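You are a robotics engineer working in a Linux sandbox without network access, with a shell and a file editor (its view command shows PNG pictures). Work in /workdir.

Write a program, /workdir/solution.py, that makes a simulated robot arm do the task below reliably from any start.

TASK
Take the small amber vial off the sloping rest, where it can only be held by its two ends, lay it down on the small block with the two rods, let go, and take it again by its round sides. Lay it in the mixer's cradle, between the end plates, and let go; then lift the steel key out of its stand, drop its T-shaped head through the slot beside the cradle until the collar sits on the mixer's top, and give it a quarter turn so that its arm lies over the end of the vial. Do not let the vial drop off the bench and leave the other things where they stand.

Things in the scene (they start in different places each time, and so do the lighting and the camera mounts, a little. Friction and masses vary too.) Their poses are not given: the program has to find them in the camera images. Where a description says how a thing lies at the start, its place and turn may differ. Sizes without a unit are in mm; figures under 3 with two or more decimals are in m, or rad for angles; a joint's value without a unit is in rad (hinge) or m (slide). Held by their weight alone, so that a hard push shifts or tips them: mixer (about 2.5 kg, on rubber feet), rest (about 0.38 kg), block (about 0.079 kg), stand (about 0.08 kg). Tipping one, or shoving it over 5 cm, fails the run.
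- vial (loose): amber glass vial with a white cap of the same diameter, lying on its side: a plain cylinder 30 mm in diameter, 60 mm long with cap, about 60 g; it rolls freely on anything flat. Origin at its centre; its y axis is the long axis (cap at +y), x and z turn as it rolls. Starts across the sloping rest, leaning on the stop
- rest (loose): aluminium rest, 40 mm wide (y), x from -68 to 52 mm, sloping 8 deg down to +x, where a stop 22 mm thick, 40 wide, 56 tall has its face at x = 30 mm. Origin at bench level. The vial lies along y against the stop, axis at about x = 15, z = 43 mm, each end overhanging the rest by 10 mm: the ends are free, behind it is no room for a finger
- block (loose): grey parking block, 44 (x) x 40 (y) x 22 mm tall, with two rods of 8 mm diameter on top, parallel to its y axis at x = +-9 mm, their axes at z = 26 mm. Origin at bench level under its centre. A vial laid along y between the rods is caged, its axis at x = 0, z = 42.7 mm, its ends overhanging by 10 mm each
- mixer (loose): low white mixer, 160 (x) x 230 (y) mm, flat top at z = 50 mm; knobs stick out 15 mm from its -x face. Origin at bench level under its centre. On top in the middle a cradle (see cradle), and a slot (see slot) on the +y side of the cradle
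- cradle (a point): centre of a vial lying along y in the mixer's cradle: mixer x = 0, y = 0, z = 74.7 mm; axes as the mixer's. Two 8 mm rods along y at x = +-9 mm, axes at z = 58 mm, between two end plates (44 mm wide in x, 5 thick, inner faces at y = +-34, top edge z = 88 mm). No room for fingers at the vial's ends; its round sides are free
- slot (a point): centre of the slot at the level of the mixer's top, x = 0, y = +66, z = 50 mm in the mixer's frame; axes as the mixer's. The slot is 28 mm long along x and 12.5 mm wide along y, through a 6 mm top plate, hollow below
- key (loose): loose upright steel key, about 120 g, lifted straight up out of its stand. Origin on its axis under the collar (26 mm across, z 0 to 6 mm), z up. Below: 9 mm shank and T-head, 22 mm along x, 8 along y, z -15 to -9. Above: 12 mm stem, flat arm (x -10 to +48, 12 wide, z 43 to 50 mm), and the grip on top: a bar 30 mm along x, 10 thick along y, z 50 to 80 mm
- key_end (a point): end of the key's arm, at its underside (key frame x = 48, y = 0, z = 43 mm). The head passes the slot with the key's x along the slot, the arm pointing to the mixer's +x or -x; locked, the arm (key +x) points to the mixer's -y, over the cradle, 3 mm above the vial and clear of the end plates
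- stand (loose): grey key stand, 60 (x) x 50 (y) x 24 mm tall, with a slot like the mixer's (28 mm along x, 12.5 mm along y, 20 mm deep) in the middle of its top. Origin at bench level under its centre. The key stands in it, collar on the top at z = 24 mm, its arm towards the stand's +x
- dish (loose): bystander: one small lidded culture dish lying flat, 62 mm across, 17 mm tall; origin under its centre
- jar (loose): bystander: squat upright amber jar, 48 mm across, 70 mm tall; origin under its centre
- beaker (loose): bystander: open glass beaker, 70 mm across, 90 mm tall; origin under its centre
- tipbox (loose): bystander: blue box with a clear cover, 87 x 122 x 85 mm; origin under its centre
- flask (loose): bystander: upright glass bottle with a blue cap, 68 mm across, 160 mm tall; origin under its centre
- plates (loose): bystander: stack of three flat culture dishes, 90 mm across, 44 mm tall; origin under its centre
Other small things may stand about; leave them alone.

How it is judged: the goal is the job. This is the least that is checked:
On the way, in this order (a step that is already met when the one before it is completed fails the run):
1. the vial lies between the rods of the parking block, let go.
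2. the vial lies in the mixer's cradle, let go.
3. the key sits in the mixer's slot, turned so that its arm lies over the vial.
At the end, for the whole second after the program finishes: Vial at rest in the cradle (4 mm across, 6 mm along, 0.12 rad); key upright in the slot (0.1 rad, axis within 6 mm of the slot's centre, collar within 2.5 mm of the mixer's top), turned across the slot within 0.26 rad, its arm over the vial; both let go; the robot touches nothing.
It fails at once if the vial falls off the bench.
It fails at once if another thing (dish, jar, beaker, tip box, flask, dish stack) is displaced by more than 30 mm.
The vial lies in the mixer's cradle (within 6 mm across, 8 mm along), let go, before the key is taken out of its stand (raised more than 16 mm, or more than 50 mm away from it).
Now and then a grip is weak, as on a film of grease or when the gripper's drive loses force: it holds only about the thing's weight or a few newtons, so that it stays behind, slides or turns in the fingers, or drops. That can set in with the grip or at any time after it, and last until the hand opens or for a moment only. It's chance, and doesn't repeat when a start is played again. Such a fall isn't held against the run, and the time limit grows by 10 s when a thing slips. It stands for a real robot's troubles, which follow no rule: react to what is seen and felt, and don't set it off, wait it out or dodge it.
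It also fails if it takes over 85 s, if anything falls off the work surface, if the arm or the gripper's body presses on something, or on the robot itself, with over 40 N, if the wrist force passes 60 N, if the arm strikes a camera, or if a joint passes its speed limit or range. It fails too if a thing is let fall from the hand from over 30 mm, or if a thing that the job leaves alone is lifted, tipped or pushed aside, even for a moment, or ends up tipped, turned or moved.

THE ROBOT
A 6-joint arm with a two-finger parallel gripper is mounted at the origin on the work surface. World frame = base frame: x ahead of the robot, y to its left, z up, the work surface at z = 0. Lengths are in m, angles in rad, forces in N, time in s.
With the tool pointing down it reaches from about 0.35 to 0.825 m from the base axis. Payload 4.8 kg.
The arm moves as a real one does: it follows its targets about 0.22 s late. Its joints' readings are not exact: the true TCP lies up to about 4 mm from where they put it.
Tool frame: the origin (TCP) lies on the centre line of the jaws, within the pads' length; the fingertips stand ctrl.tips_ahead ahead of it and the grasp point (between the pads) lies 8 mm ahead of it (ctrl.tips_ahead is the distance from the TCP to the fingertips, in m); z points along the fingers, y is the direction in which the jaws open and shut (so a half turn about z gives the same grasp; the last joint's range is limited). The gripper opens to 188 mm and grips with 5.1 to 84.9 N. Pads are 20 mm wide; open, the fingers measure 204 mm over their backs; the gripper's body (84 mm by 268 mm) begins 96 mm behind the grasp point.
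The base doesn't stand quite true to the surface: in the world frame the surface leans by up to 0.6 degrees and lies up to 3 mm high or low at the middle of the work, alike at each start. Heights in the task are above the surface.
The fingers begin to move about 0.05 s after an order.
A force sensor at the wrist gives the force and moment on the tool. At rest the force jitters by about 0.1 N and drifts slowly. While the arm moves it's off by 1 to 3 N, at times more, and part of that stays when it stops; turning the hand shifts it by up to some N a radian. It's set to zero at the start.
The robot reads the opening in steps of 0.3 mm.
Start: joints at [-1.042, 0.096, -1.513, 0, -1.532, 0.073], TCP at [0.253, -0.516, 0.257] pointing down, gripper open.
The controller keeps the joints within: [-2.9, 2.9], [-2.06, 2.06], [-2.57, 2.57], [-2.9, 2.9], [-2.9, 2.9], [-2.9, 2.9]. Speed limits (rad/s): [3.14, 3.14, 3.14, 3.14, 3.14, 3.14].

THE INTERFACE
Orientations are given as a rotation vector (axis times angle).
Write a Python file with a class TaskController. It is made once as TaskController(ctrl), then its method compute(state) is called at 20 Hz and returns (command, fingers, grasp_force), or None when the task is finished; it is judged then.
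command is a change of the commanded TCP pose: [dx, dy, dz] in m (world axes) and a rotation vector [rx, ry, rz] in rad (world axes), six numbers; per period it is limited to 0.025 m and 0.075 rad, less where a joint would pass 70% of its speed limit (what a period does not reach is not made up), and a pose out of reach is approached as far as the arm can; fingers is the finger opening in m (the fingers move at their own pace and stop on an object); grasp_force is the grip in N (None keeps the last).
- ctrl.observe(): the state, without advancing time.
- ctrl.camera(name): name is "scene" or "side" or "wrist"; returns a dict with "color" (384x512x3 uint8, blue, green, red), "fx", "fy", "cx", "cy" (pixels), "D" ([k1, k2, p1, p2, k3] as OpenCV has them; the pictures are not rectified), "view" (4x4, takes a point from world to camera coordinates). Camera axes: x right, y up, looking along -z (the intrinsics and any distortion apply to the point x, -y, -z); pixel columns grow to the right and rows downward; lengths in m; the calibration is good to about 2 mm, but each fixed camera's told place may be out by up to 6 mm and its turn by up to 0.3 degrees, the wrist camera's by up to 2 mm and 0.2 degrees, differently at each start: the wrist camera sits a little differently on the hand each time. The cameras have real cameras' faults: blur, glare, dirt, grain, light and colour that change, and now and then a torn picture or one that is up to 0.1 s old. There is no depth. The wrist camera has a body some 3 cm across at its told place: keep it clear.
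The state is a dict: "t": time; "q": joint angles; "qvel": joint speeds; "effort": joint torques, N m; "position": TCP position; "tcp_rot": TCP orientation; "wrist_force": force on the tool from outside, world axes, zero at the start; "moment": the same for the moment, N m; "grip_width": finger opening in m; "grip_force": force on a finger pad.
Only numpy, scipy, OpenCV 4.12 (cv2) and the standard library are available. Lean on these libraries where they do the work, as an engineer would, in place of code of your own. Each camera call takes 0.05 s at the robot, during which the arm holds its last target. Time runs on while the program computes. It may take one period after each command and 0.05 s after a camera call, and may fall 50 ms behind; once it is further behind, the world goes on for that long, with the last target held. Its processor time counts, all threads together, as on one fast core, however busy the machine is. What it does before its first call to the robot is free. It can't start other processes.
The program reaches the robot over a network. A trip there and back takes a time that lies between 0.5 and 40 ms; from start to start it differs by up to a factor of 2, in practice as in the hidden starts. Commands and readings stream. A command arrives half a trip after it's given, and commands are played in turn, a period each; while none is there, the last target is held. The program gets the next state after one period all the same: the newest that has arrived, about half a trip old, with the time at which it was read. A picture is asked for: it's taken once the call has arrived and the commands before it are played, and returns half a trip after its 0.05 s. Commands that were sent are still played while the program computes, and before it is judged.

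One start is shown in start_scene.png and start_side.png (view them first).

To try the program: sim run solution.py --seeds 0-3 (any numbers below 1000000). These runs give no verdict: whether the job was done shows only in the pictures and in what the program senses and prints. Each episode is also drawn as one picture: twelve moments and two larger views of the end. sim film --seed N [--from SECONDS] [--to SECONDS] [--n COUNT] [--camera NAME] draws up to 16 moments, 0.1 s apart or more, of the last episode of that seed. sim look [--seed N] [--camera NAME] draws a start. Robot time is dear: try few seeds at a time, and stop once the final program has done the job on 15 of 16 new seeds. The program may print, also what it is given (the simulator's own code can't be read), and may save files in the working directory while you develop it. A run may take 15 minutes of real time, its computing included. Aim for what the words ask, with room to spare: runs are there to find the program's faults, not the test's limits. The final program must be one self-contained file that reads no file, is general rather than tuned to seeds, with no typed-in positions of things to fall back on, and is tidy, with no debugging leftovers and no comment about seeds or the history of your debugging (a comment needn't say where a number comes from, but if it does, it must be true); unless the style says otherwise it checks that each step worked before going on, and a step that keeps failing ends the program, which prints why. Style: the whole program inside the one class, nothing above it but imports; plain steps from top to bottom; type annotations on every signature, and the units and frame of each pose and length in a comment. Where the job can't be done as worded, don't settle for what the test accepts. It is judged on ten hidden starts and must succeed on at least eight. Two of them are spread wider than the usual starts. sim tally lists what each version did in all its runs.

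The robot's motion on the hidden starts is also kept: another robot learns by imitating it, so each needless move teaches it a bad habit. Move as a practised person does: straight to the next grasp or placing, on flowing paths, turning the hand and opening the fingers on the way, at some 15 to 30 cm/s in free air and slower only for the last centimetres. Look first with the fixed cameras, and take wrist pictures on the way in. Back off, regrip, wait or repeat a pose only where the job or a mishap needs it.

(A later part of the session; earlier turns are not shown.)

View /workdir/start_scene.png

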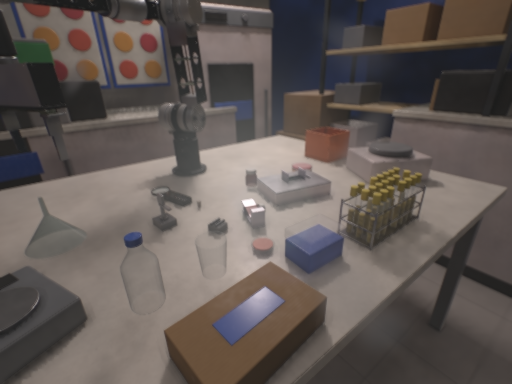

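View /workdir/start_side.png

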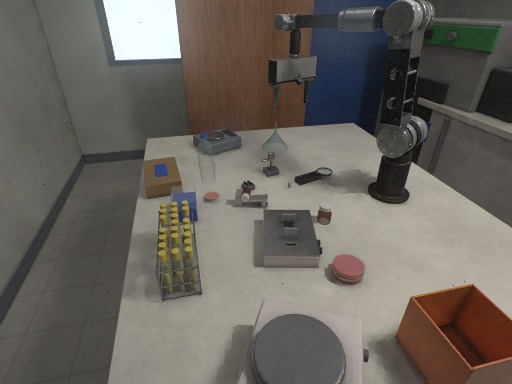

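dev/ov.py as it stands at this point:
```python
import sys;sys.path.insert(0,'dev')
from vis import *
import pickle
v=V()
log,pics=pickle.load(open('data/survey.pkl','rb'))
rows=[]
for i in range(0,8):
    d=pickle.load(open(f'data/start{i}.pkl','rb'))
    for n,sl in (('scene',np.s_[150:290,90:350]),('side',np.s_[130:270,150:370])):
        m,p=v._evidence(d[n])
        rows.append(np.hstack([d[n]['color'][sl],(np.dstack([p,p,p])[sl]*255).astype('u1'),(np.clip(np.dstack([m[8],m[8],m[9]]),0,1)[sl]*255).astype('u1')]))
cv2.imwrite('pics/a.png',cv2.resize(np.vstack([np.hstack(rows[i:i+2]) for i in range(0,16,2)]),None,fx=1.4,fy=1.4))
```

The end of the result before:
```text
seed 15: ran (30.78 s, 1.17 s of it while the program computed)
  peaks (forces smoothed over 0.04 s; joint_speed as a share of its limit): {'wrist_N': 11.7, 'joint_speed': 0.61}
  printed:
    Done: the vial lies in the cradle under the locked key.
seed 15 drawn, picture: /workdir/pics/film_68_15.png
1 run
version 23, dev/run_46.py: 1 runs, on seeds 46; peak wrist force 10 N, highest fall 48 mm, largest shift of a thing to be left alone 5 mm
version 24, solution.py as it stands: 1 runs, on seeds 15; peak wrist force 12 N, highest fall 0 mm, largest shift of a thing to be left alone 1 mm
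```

```bash
cd /workdir && md5sum solution.py; sim run solution.py --seeds 200-203; sim run solution.py --seeds 204-207; cat > dev/ends.py <<'E'
import sys,glob,cv2,numpy as np,os
ims=[]
for s in range(int(sys.argv[1]),int(sys.argv[2])+1):
    f=max(glob.glob(f'pics/film_*_{s}.png'),key=os.path.getmtime);im=cv2.imread(f)[675:]
    a=cv2.resize(im[0:330,200:450],None,fx=1.4,fy=1.4);b=cv2.resize(im[:,600:],(616,462));x=np.hstack([a,b]);cv2.putText(x,str(s),(5,50),0,1,(0,0,255),2);ims.append(x)
cv2.imwrite('pics/a.png',np.vstack([np.hstack(ims[i:i+2]) for i in range(0,len(ims),2)]))
E
python3 dev/ends.py 200 207
```

View /workdir/pics/a.png

```text
f6db76ed455ab5e50fa0bb8f47a991a2  solution.py
seed 200: ran (29.7 s, 0.49 s of it while the program computed)
  peaks (forces smoothed over 0.04 s; joint_speed as a share of its limit): {'wrist_N': 8.89, 'joint_speed': 0.47}
  printed:
    Done: the vial lies in the cradle under the locked key.
seed 201: ran (28.3 s, 0.88 s of it while the program computed)
  peaks (forces smoothed over 0.04 s; joint_speed as a share of its limit): {'wrist_N': 10.84, 'joint_speed': 0.57}
  printed:
    Done: the vial lies in the cradle under the locked key.
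seed 202: ran (31.49 s, 0.69 s of it while the program computed)
  peaks (forces smoothed over 0.04 s; joint_speed as a share of its limit): {'wrist_N': 13.68, 'joint_speed': 0.48}
  printed:
    Done: the vial lies in the cradle under the locked key.
seed 203: ran (28.22 s, 0.79 s of it while the program computed)
  peaks (forces smoothed over 0.04 s; joint_speed as a share of its limit): {'wrist_N': 9.95, 'joint_speed': 0.47}
  printed:
    Done: the vial lies in the cradle under the locked key.
seed 200 drawn, picture: /workdir/pics/film_72_200.png
seed 201 drawn, picture: /workdir/pics/film_72_201.png
seed 202 drawn, picture: /workdir/pics/film_72_202.png
seed 203 drawn, picture: /workdir/pics/film_72_203.png
4 run
seed 204: ran (29.07 s, 0.89 s of it while the program computed)
  peaks (forces smoothed over 0.04 s; joint_speed as a share of its limit): {'wrist_N': 12.51, 'joint_speed': 0.56}
  printed:
    Done: the vial lies in the cradle under the locked key.
seed 205: ran (28.84 s, 0.47 s of it while the program computed)
  peaks (forces smoothed over 0.04 s; joint_speed as a share of its limit): {'wrist_N': 10.23, 'joint_speed': 0.54}
  printed:
    Done: the vial lies in the cradle under the locked key.
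seed 206: ran (28.46 s, 0.64 s of it while the program computed)
  peaks (forces smoothed over 0.04 s; joint_speed as a share of its limit): {'wrist_N': 9.58, 'joint_speed': 0.53}
  printed:
    Done: the vial lies in the cradle under the locked key.
seed 207: ran (29.58 s, 0.72 s of it while the program computed)
  peaks (forces smoothed over 0.04 s; joint_speed as a share of its limit): {'wrist_N': 10.02, 'joint_speed': 0.59}
  printed:
    Done: the vial lies in the cradle under the locked key.
seed 204 drawn, picture: /workdir/pics/film_76_204.png
seed 205 drawn, picture: /workdir/pics/film_76_205.png
seed 206 drawn, picture: /workdir/pics/film_76_206.png
seed 207 drawn, picture: /workdir/pics/film_76_207.png
4 run
```

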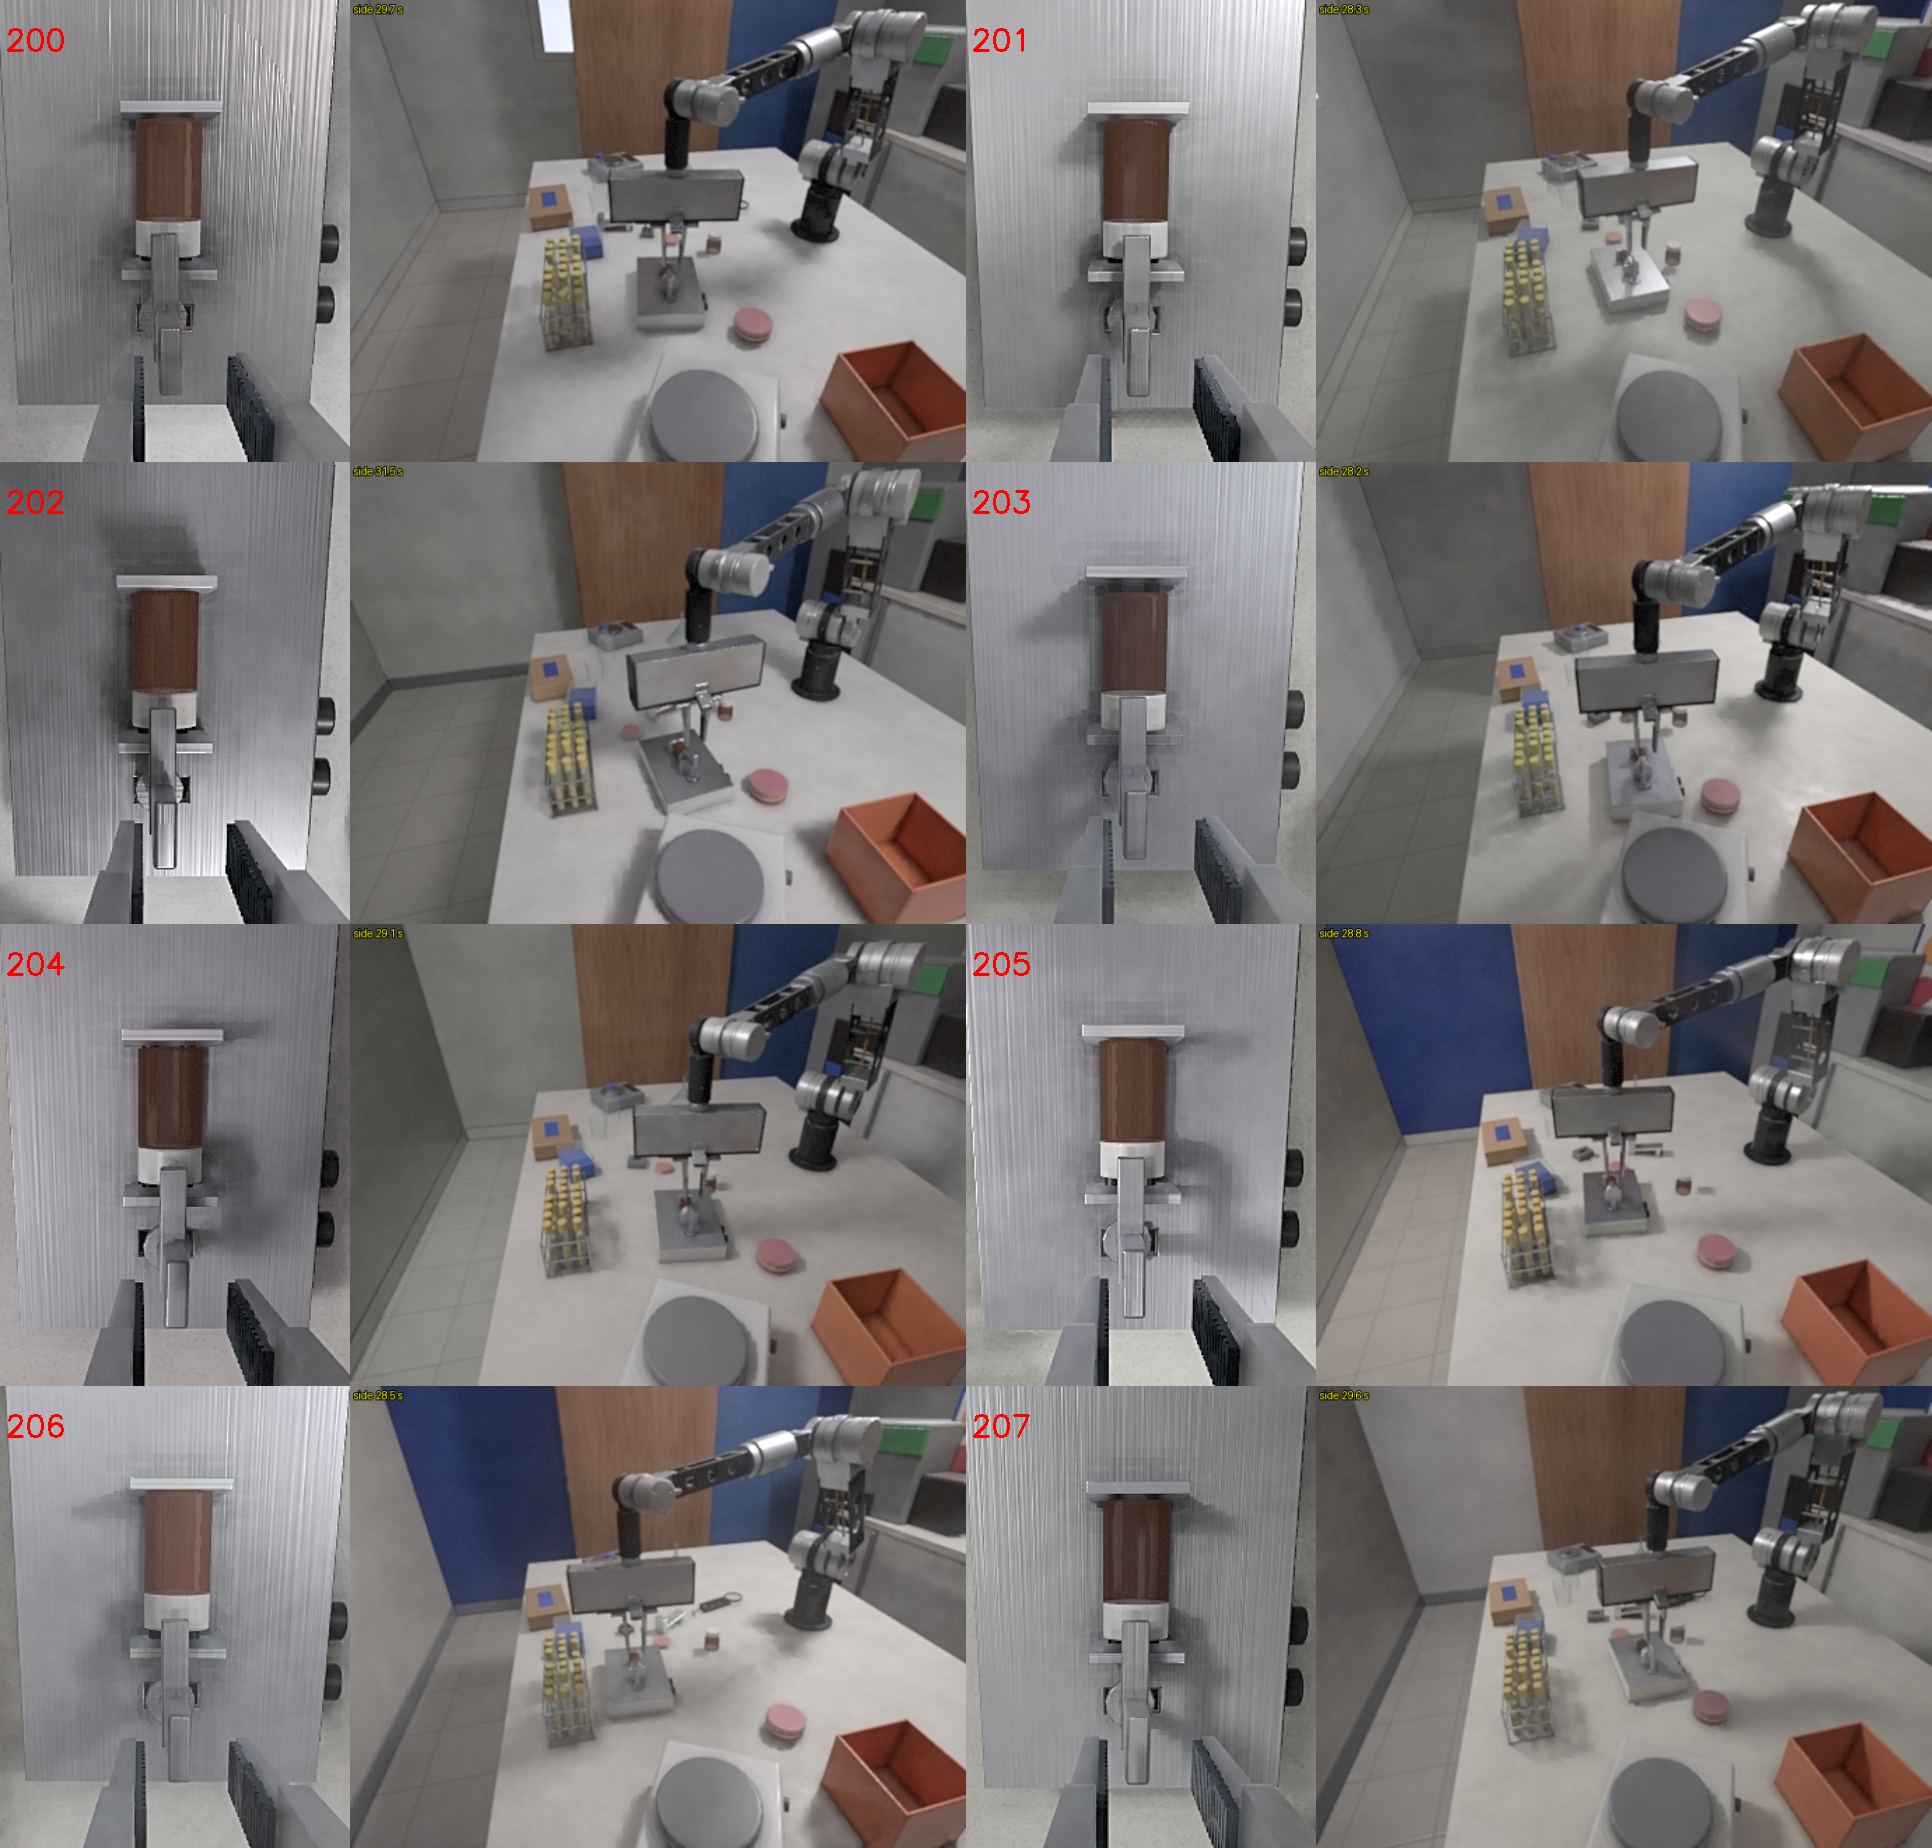

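```bash
cd /workdir && sim run solution.py --seeds 208-211 | grep -v drawn; sim run solution.py --seeds 212-215 | grep -v drawn; python3 dev/ends.py 208 215; md5sum solution.py; sim tally | tail -16
```

View /workdir/pics/a.png

```text
seed 208: ran (27.43 s, 0.51 s of it while the program computed)
  peaks (forces smoothed over 0.04 s; joint_speed as a share of its limit): {'wrist_N': 8.05, 'joint_speed': 0.57}
  printed:
    Done: the vial lies in the cradle under the locked key.
seed 209: ran (28.12 s, 0.37 s of it while the program computed)
  peaks (forces smoothed over 0.04 s; joint_speed as a share of its limit): {'wrist_N': 8.3, 'joint_speed': 0.53}
  printed:
    Done: the vial lies in the cradle under the locked key.
seed 210: ran (29.82 s, 0.68 s of it while the program computed)
  peaks (forces smoothed over 0.04 s; joint_speed as a share of its limit): {'wrist_N': 12.4, 'joint_speed': 0.47}
  printed:
    22.8 s, trying to lock the key: the key stopped 14 mm above its seat
    Done: the vial lies in the cradle under the locked key.
seed 211: ran (31.52 s, 0.65 s of it while the program computed)
  peaks (forces smoothed over 0.04 s; joint_speed as a share of its limit): {'wrist_N': 11.35, 'joint_speed': 0.53}
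  printed:
    Done: the vial lies in the cradle under the locked key.
4 run
seed 212: ran (30.27 s, 0.7 s of it while the program computed)
  peaks (forces smoothed over 0.04 s; joint_speed as a share of its limit): {'wrist_N': 9.71, 'joint_speed': 0.58}
  printed:
    Done: the vial lies in the cradle under the locked key.
seed 213: ran (27.92 s, 0.68 s of it while the program computed)
  peaks (forces smoothed over 0.04 s; joint_speed as a share of its limit): {'wrist_N': 7.9, 'joint_speed': 0.58}
  printed:
    Done: the vial lies in the cradle under the locked key.
seed 214: ran (24.24 s, 1.91 s of it while the program computed)
  peaks (forces smoothed over 0.04 s; joint_speed as a share of its limit): {'wrist_N': 10.82, 'joint_speed': 0.44}
  printed:
    16.6 s, trying to lay the vial in the cradle: the mixer is not seen where it should be
    17.9 s, trying to lay the vial in the cradle: the mixer is not seen where it should be
    19.1 s, trying to lay the vial in the cradle: the mixer is not seen where it should be
    20.3 s, trying to lay the vial in the cradle: the mixer is not seen where it should be
    21.7 s, trying to lay the vial in the cradle: the mixer is not seen where it should be
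    22.9 s, trying to lay the vial in the cradle: the mixer is not seen where it should be
    Stopped: could not lay the vial in the cradle in 6 tries.
seed 215: ran (26.91 s, 0.68 s of it while the program computed)
  peaks (forces smoothed over 0.04 s; joint_speed as a share of its limit): {'wrist_N': 9.31, 'joint_speed': 0.46}
  printed:
    Done: the vial lies in the cradle under the locked key.
4 run
f6db76ed455ab5e50fa0bb8f47a991a2  solution.py
versions 1-12: 45 runs
version 13, dev/run_28.py: 1 runs, on seeds 28; peak wrist force 12 N, highest fall 0 mm, largest shift of a thing to be left alone 0 mm
version 14, dev/run_29.py: 1 runs, on seeds 29; peak wrist force 13 N, highest fall 0 mm, largest shift of a thing to be left alone 3 mm
version 15, dev/run_30.py: 1 runs, on seeds 30; peak wrist force 4 N, highest fall 77 mm, largest shift of a thing to be left alone 1 mm
version 16, dev/run_30.py: 1 runs, on seeds 30; peak wrist force 10 N, highest fall 92 mm, largest shift of a thing to be left alone 5 mm
version 17, dev/run.py: 6 runs, on seeds 31-36; peak wrist force 11 N, highest fall 0 mm, largest shift of a thing to be left alone 1 mm
version 18, dev/run.py: 6 runs, on seeds 37-42; peak wrist force 13 N, highest fall 0 mm, largest shift of a thing to be left alone 4 mm
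version 19, dev/run_43.py: 1 runs, on seeds 43; peak wrist force 12 N, highest fall 0 mm, largest shift of a thing to be left alone 2 mm
version 20, dev/run_44.py: 1 runs, on seeds 44; peak wrist force 6 N, highest fall 49 mm, largest shift of a thing to be left alone 1 mm
version 21, dev/run.py: 2 runs, on seeds 1,15; peak wrist force 11 N, highest fall 0 mm, largest shift of a thing to be left alone 3 mm
version 22, dev/run_45.py: 1 runs, on seeds 45; peak wrist force 10 N, highest fall 34 mm, largest shift of a thing to be left alone 0 mm
version 23, dev/run_46.py: 1 runs, on seeds 46; peak wrist force 10 N, highest fall 48 mm, largest shift of a thing to be left alone 5 mm
version 24, solution.py as it stands: 17 runs, on seeds 15,200-215; peak wrist force 14 N, highest fall 3 mm, largest shift of a thing to be left alone 2 mm
```

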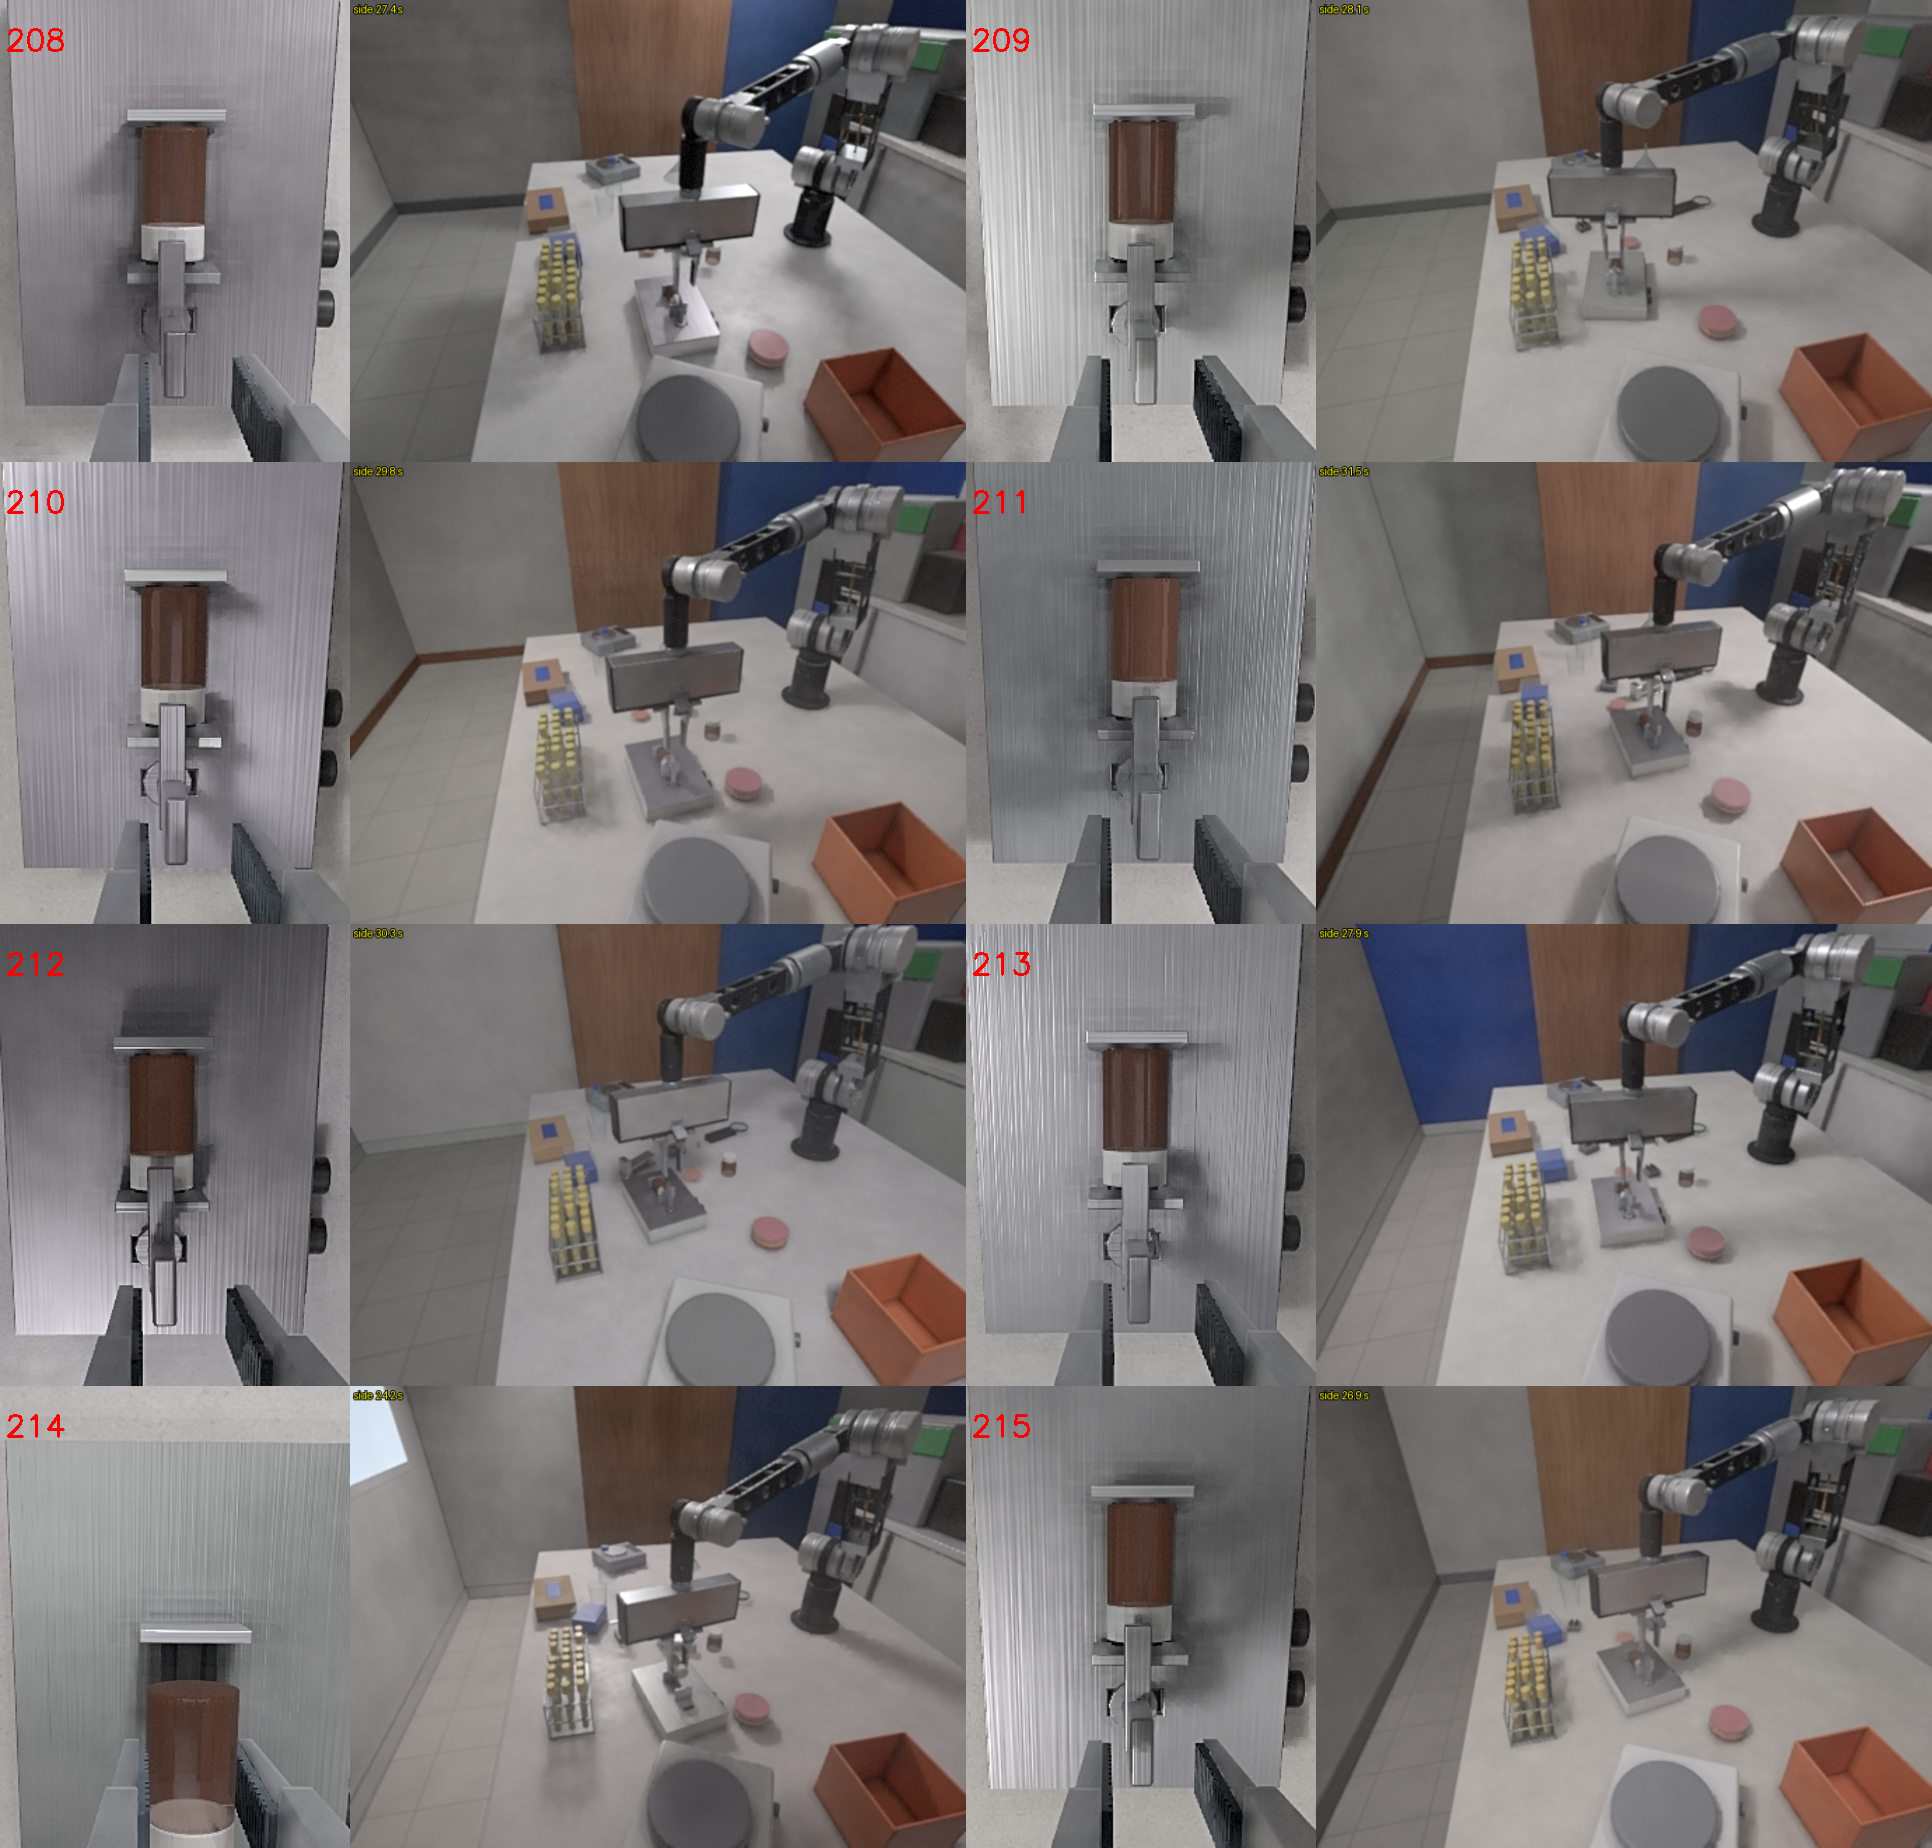

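```bash
cd /workdir && python3 - <<'E'
import ast,re
s=open('solution.py').read();t=ast.parse(s)
print('top level:',[type(n).__name__ for n in t.body])
F=[n for n in ast.walk(t) if isinstance(n,ast.FunctionDef)]
print('unannotated:',[f.name for f in F if f.returns is None or any(a.annotation is None and a.arg!='self' for a in f.args.args)])
print('unused:',[f.name for f in F if f.name not in('__init__','compute') and len(re.findall(r'\b'+f.name+r'\b',s))<2])
print('leftovers:',re.findall(r'seed|debug|open\(|pickle|TODO',s))
E
md5sum solution.py
```

```text
top level: ['ImportFrom', 'ImportFrom', 'Import', 'Import', 'ImportFrom', 'ClassDef']
unannotated: []
unused: []
leftovers: []
f6db76ed455ab5e50fa0bb8f47a991a2  solution.py
```

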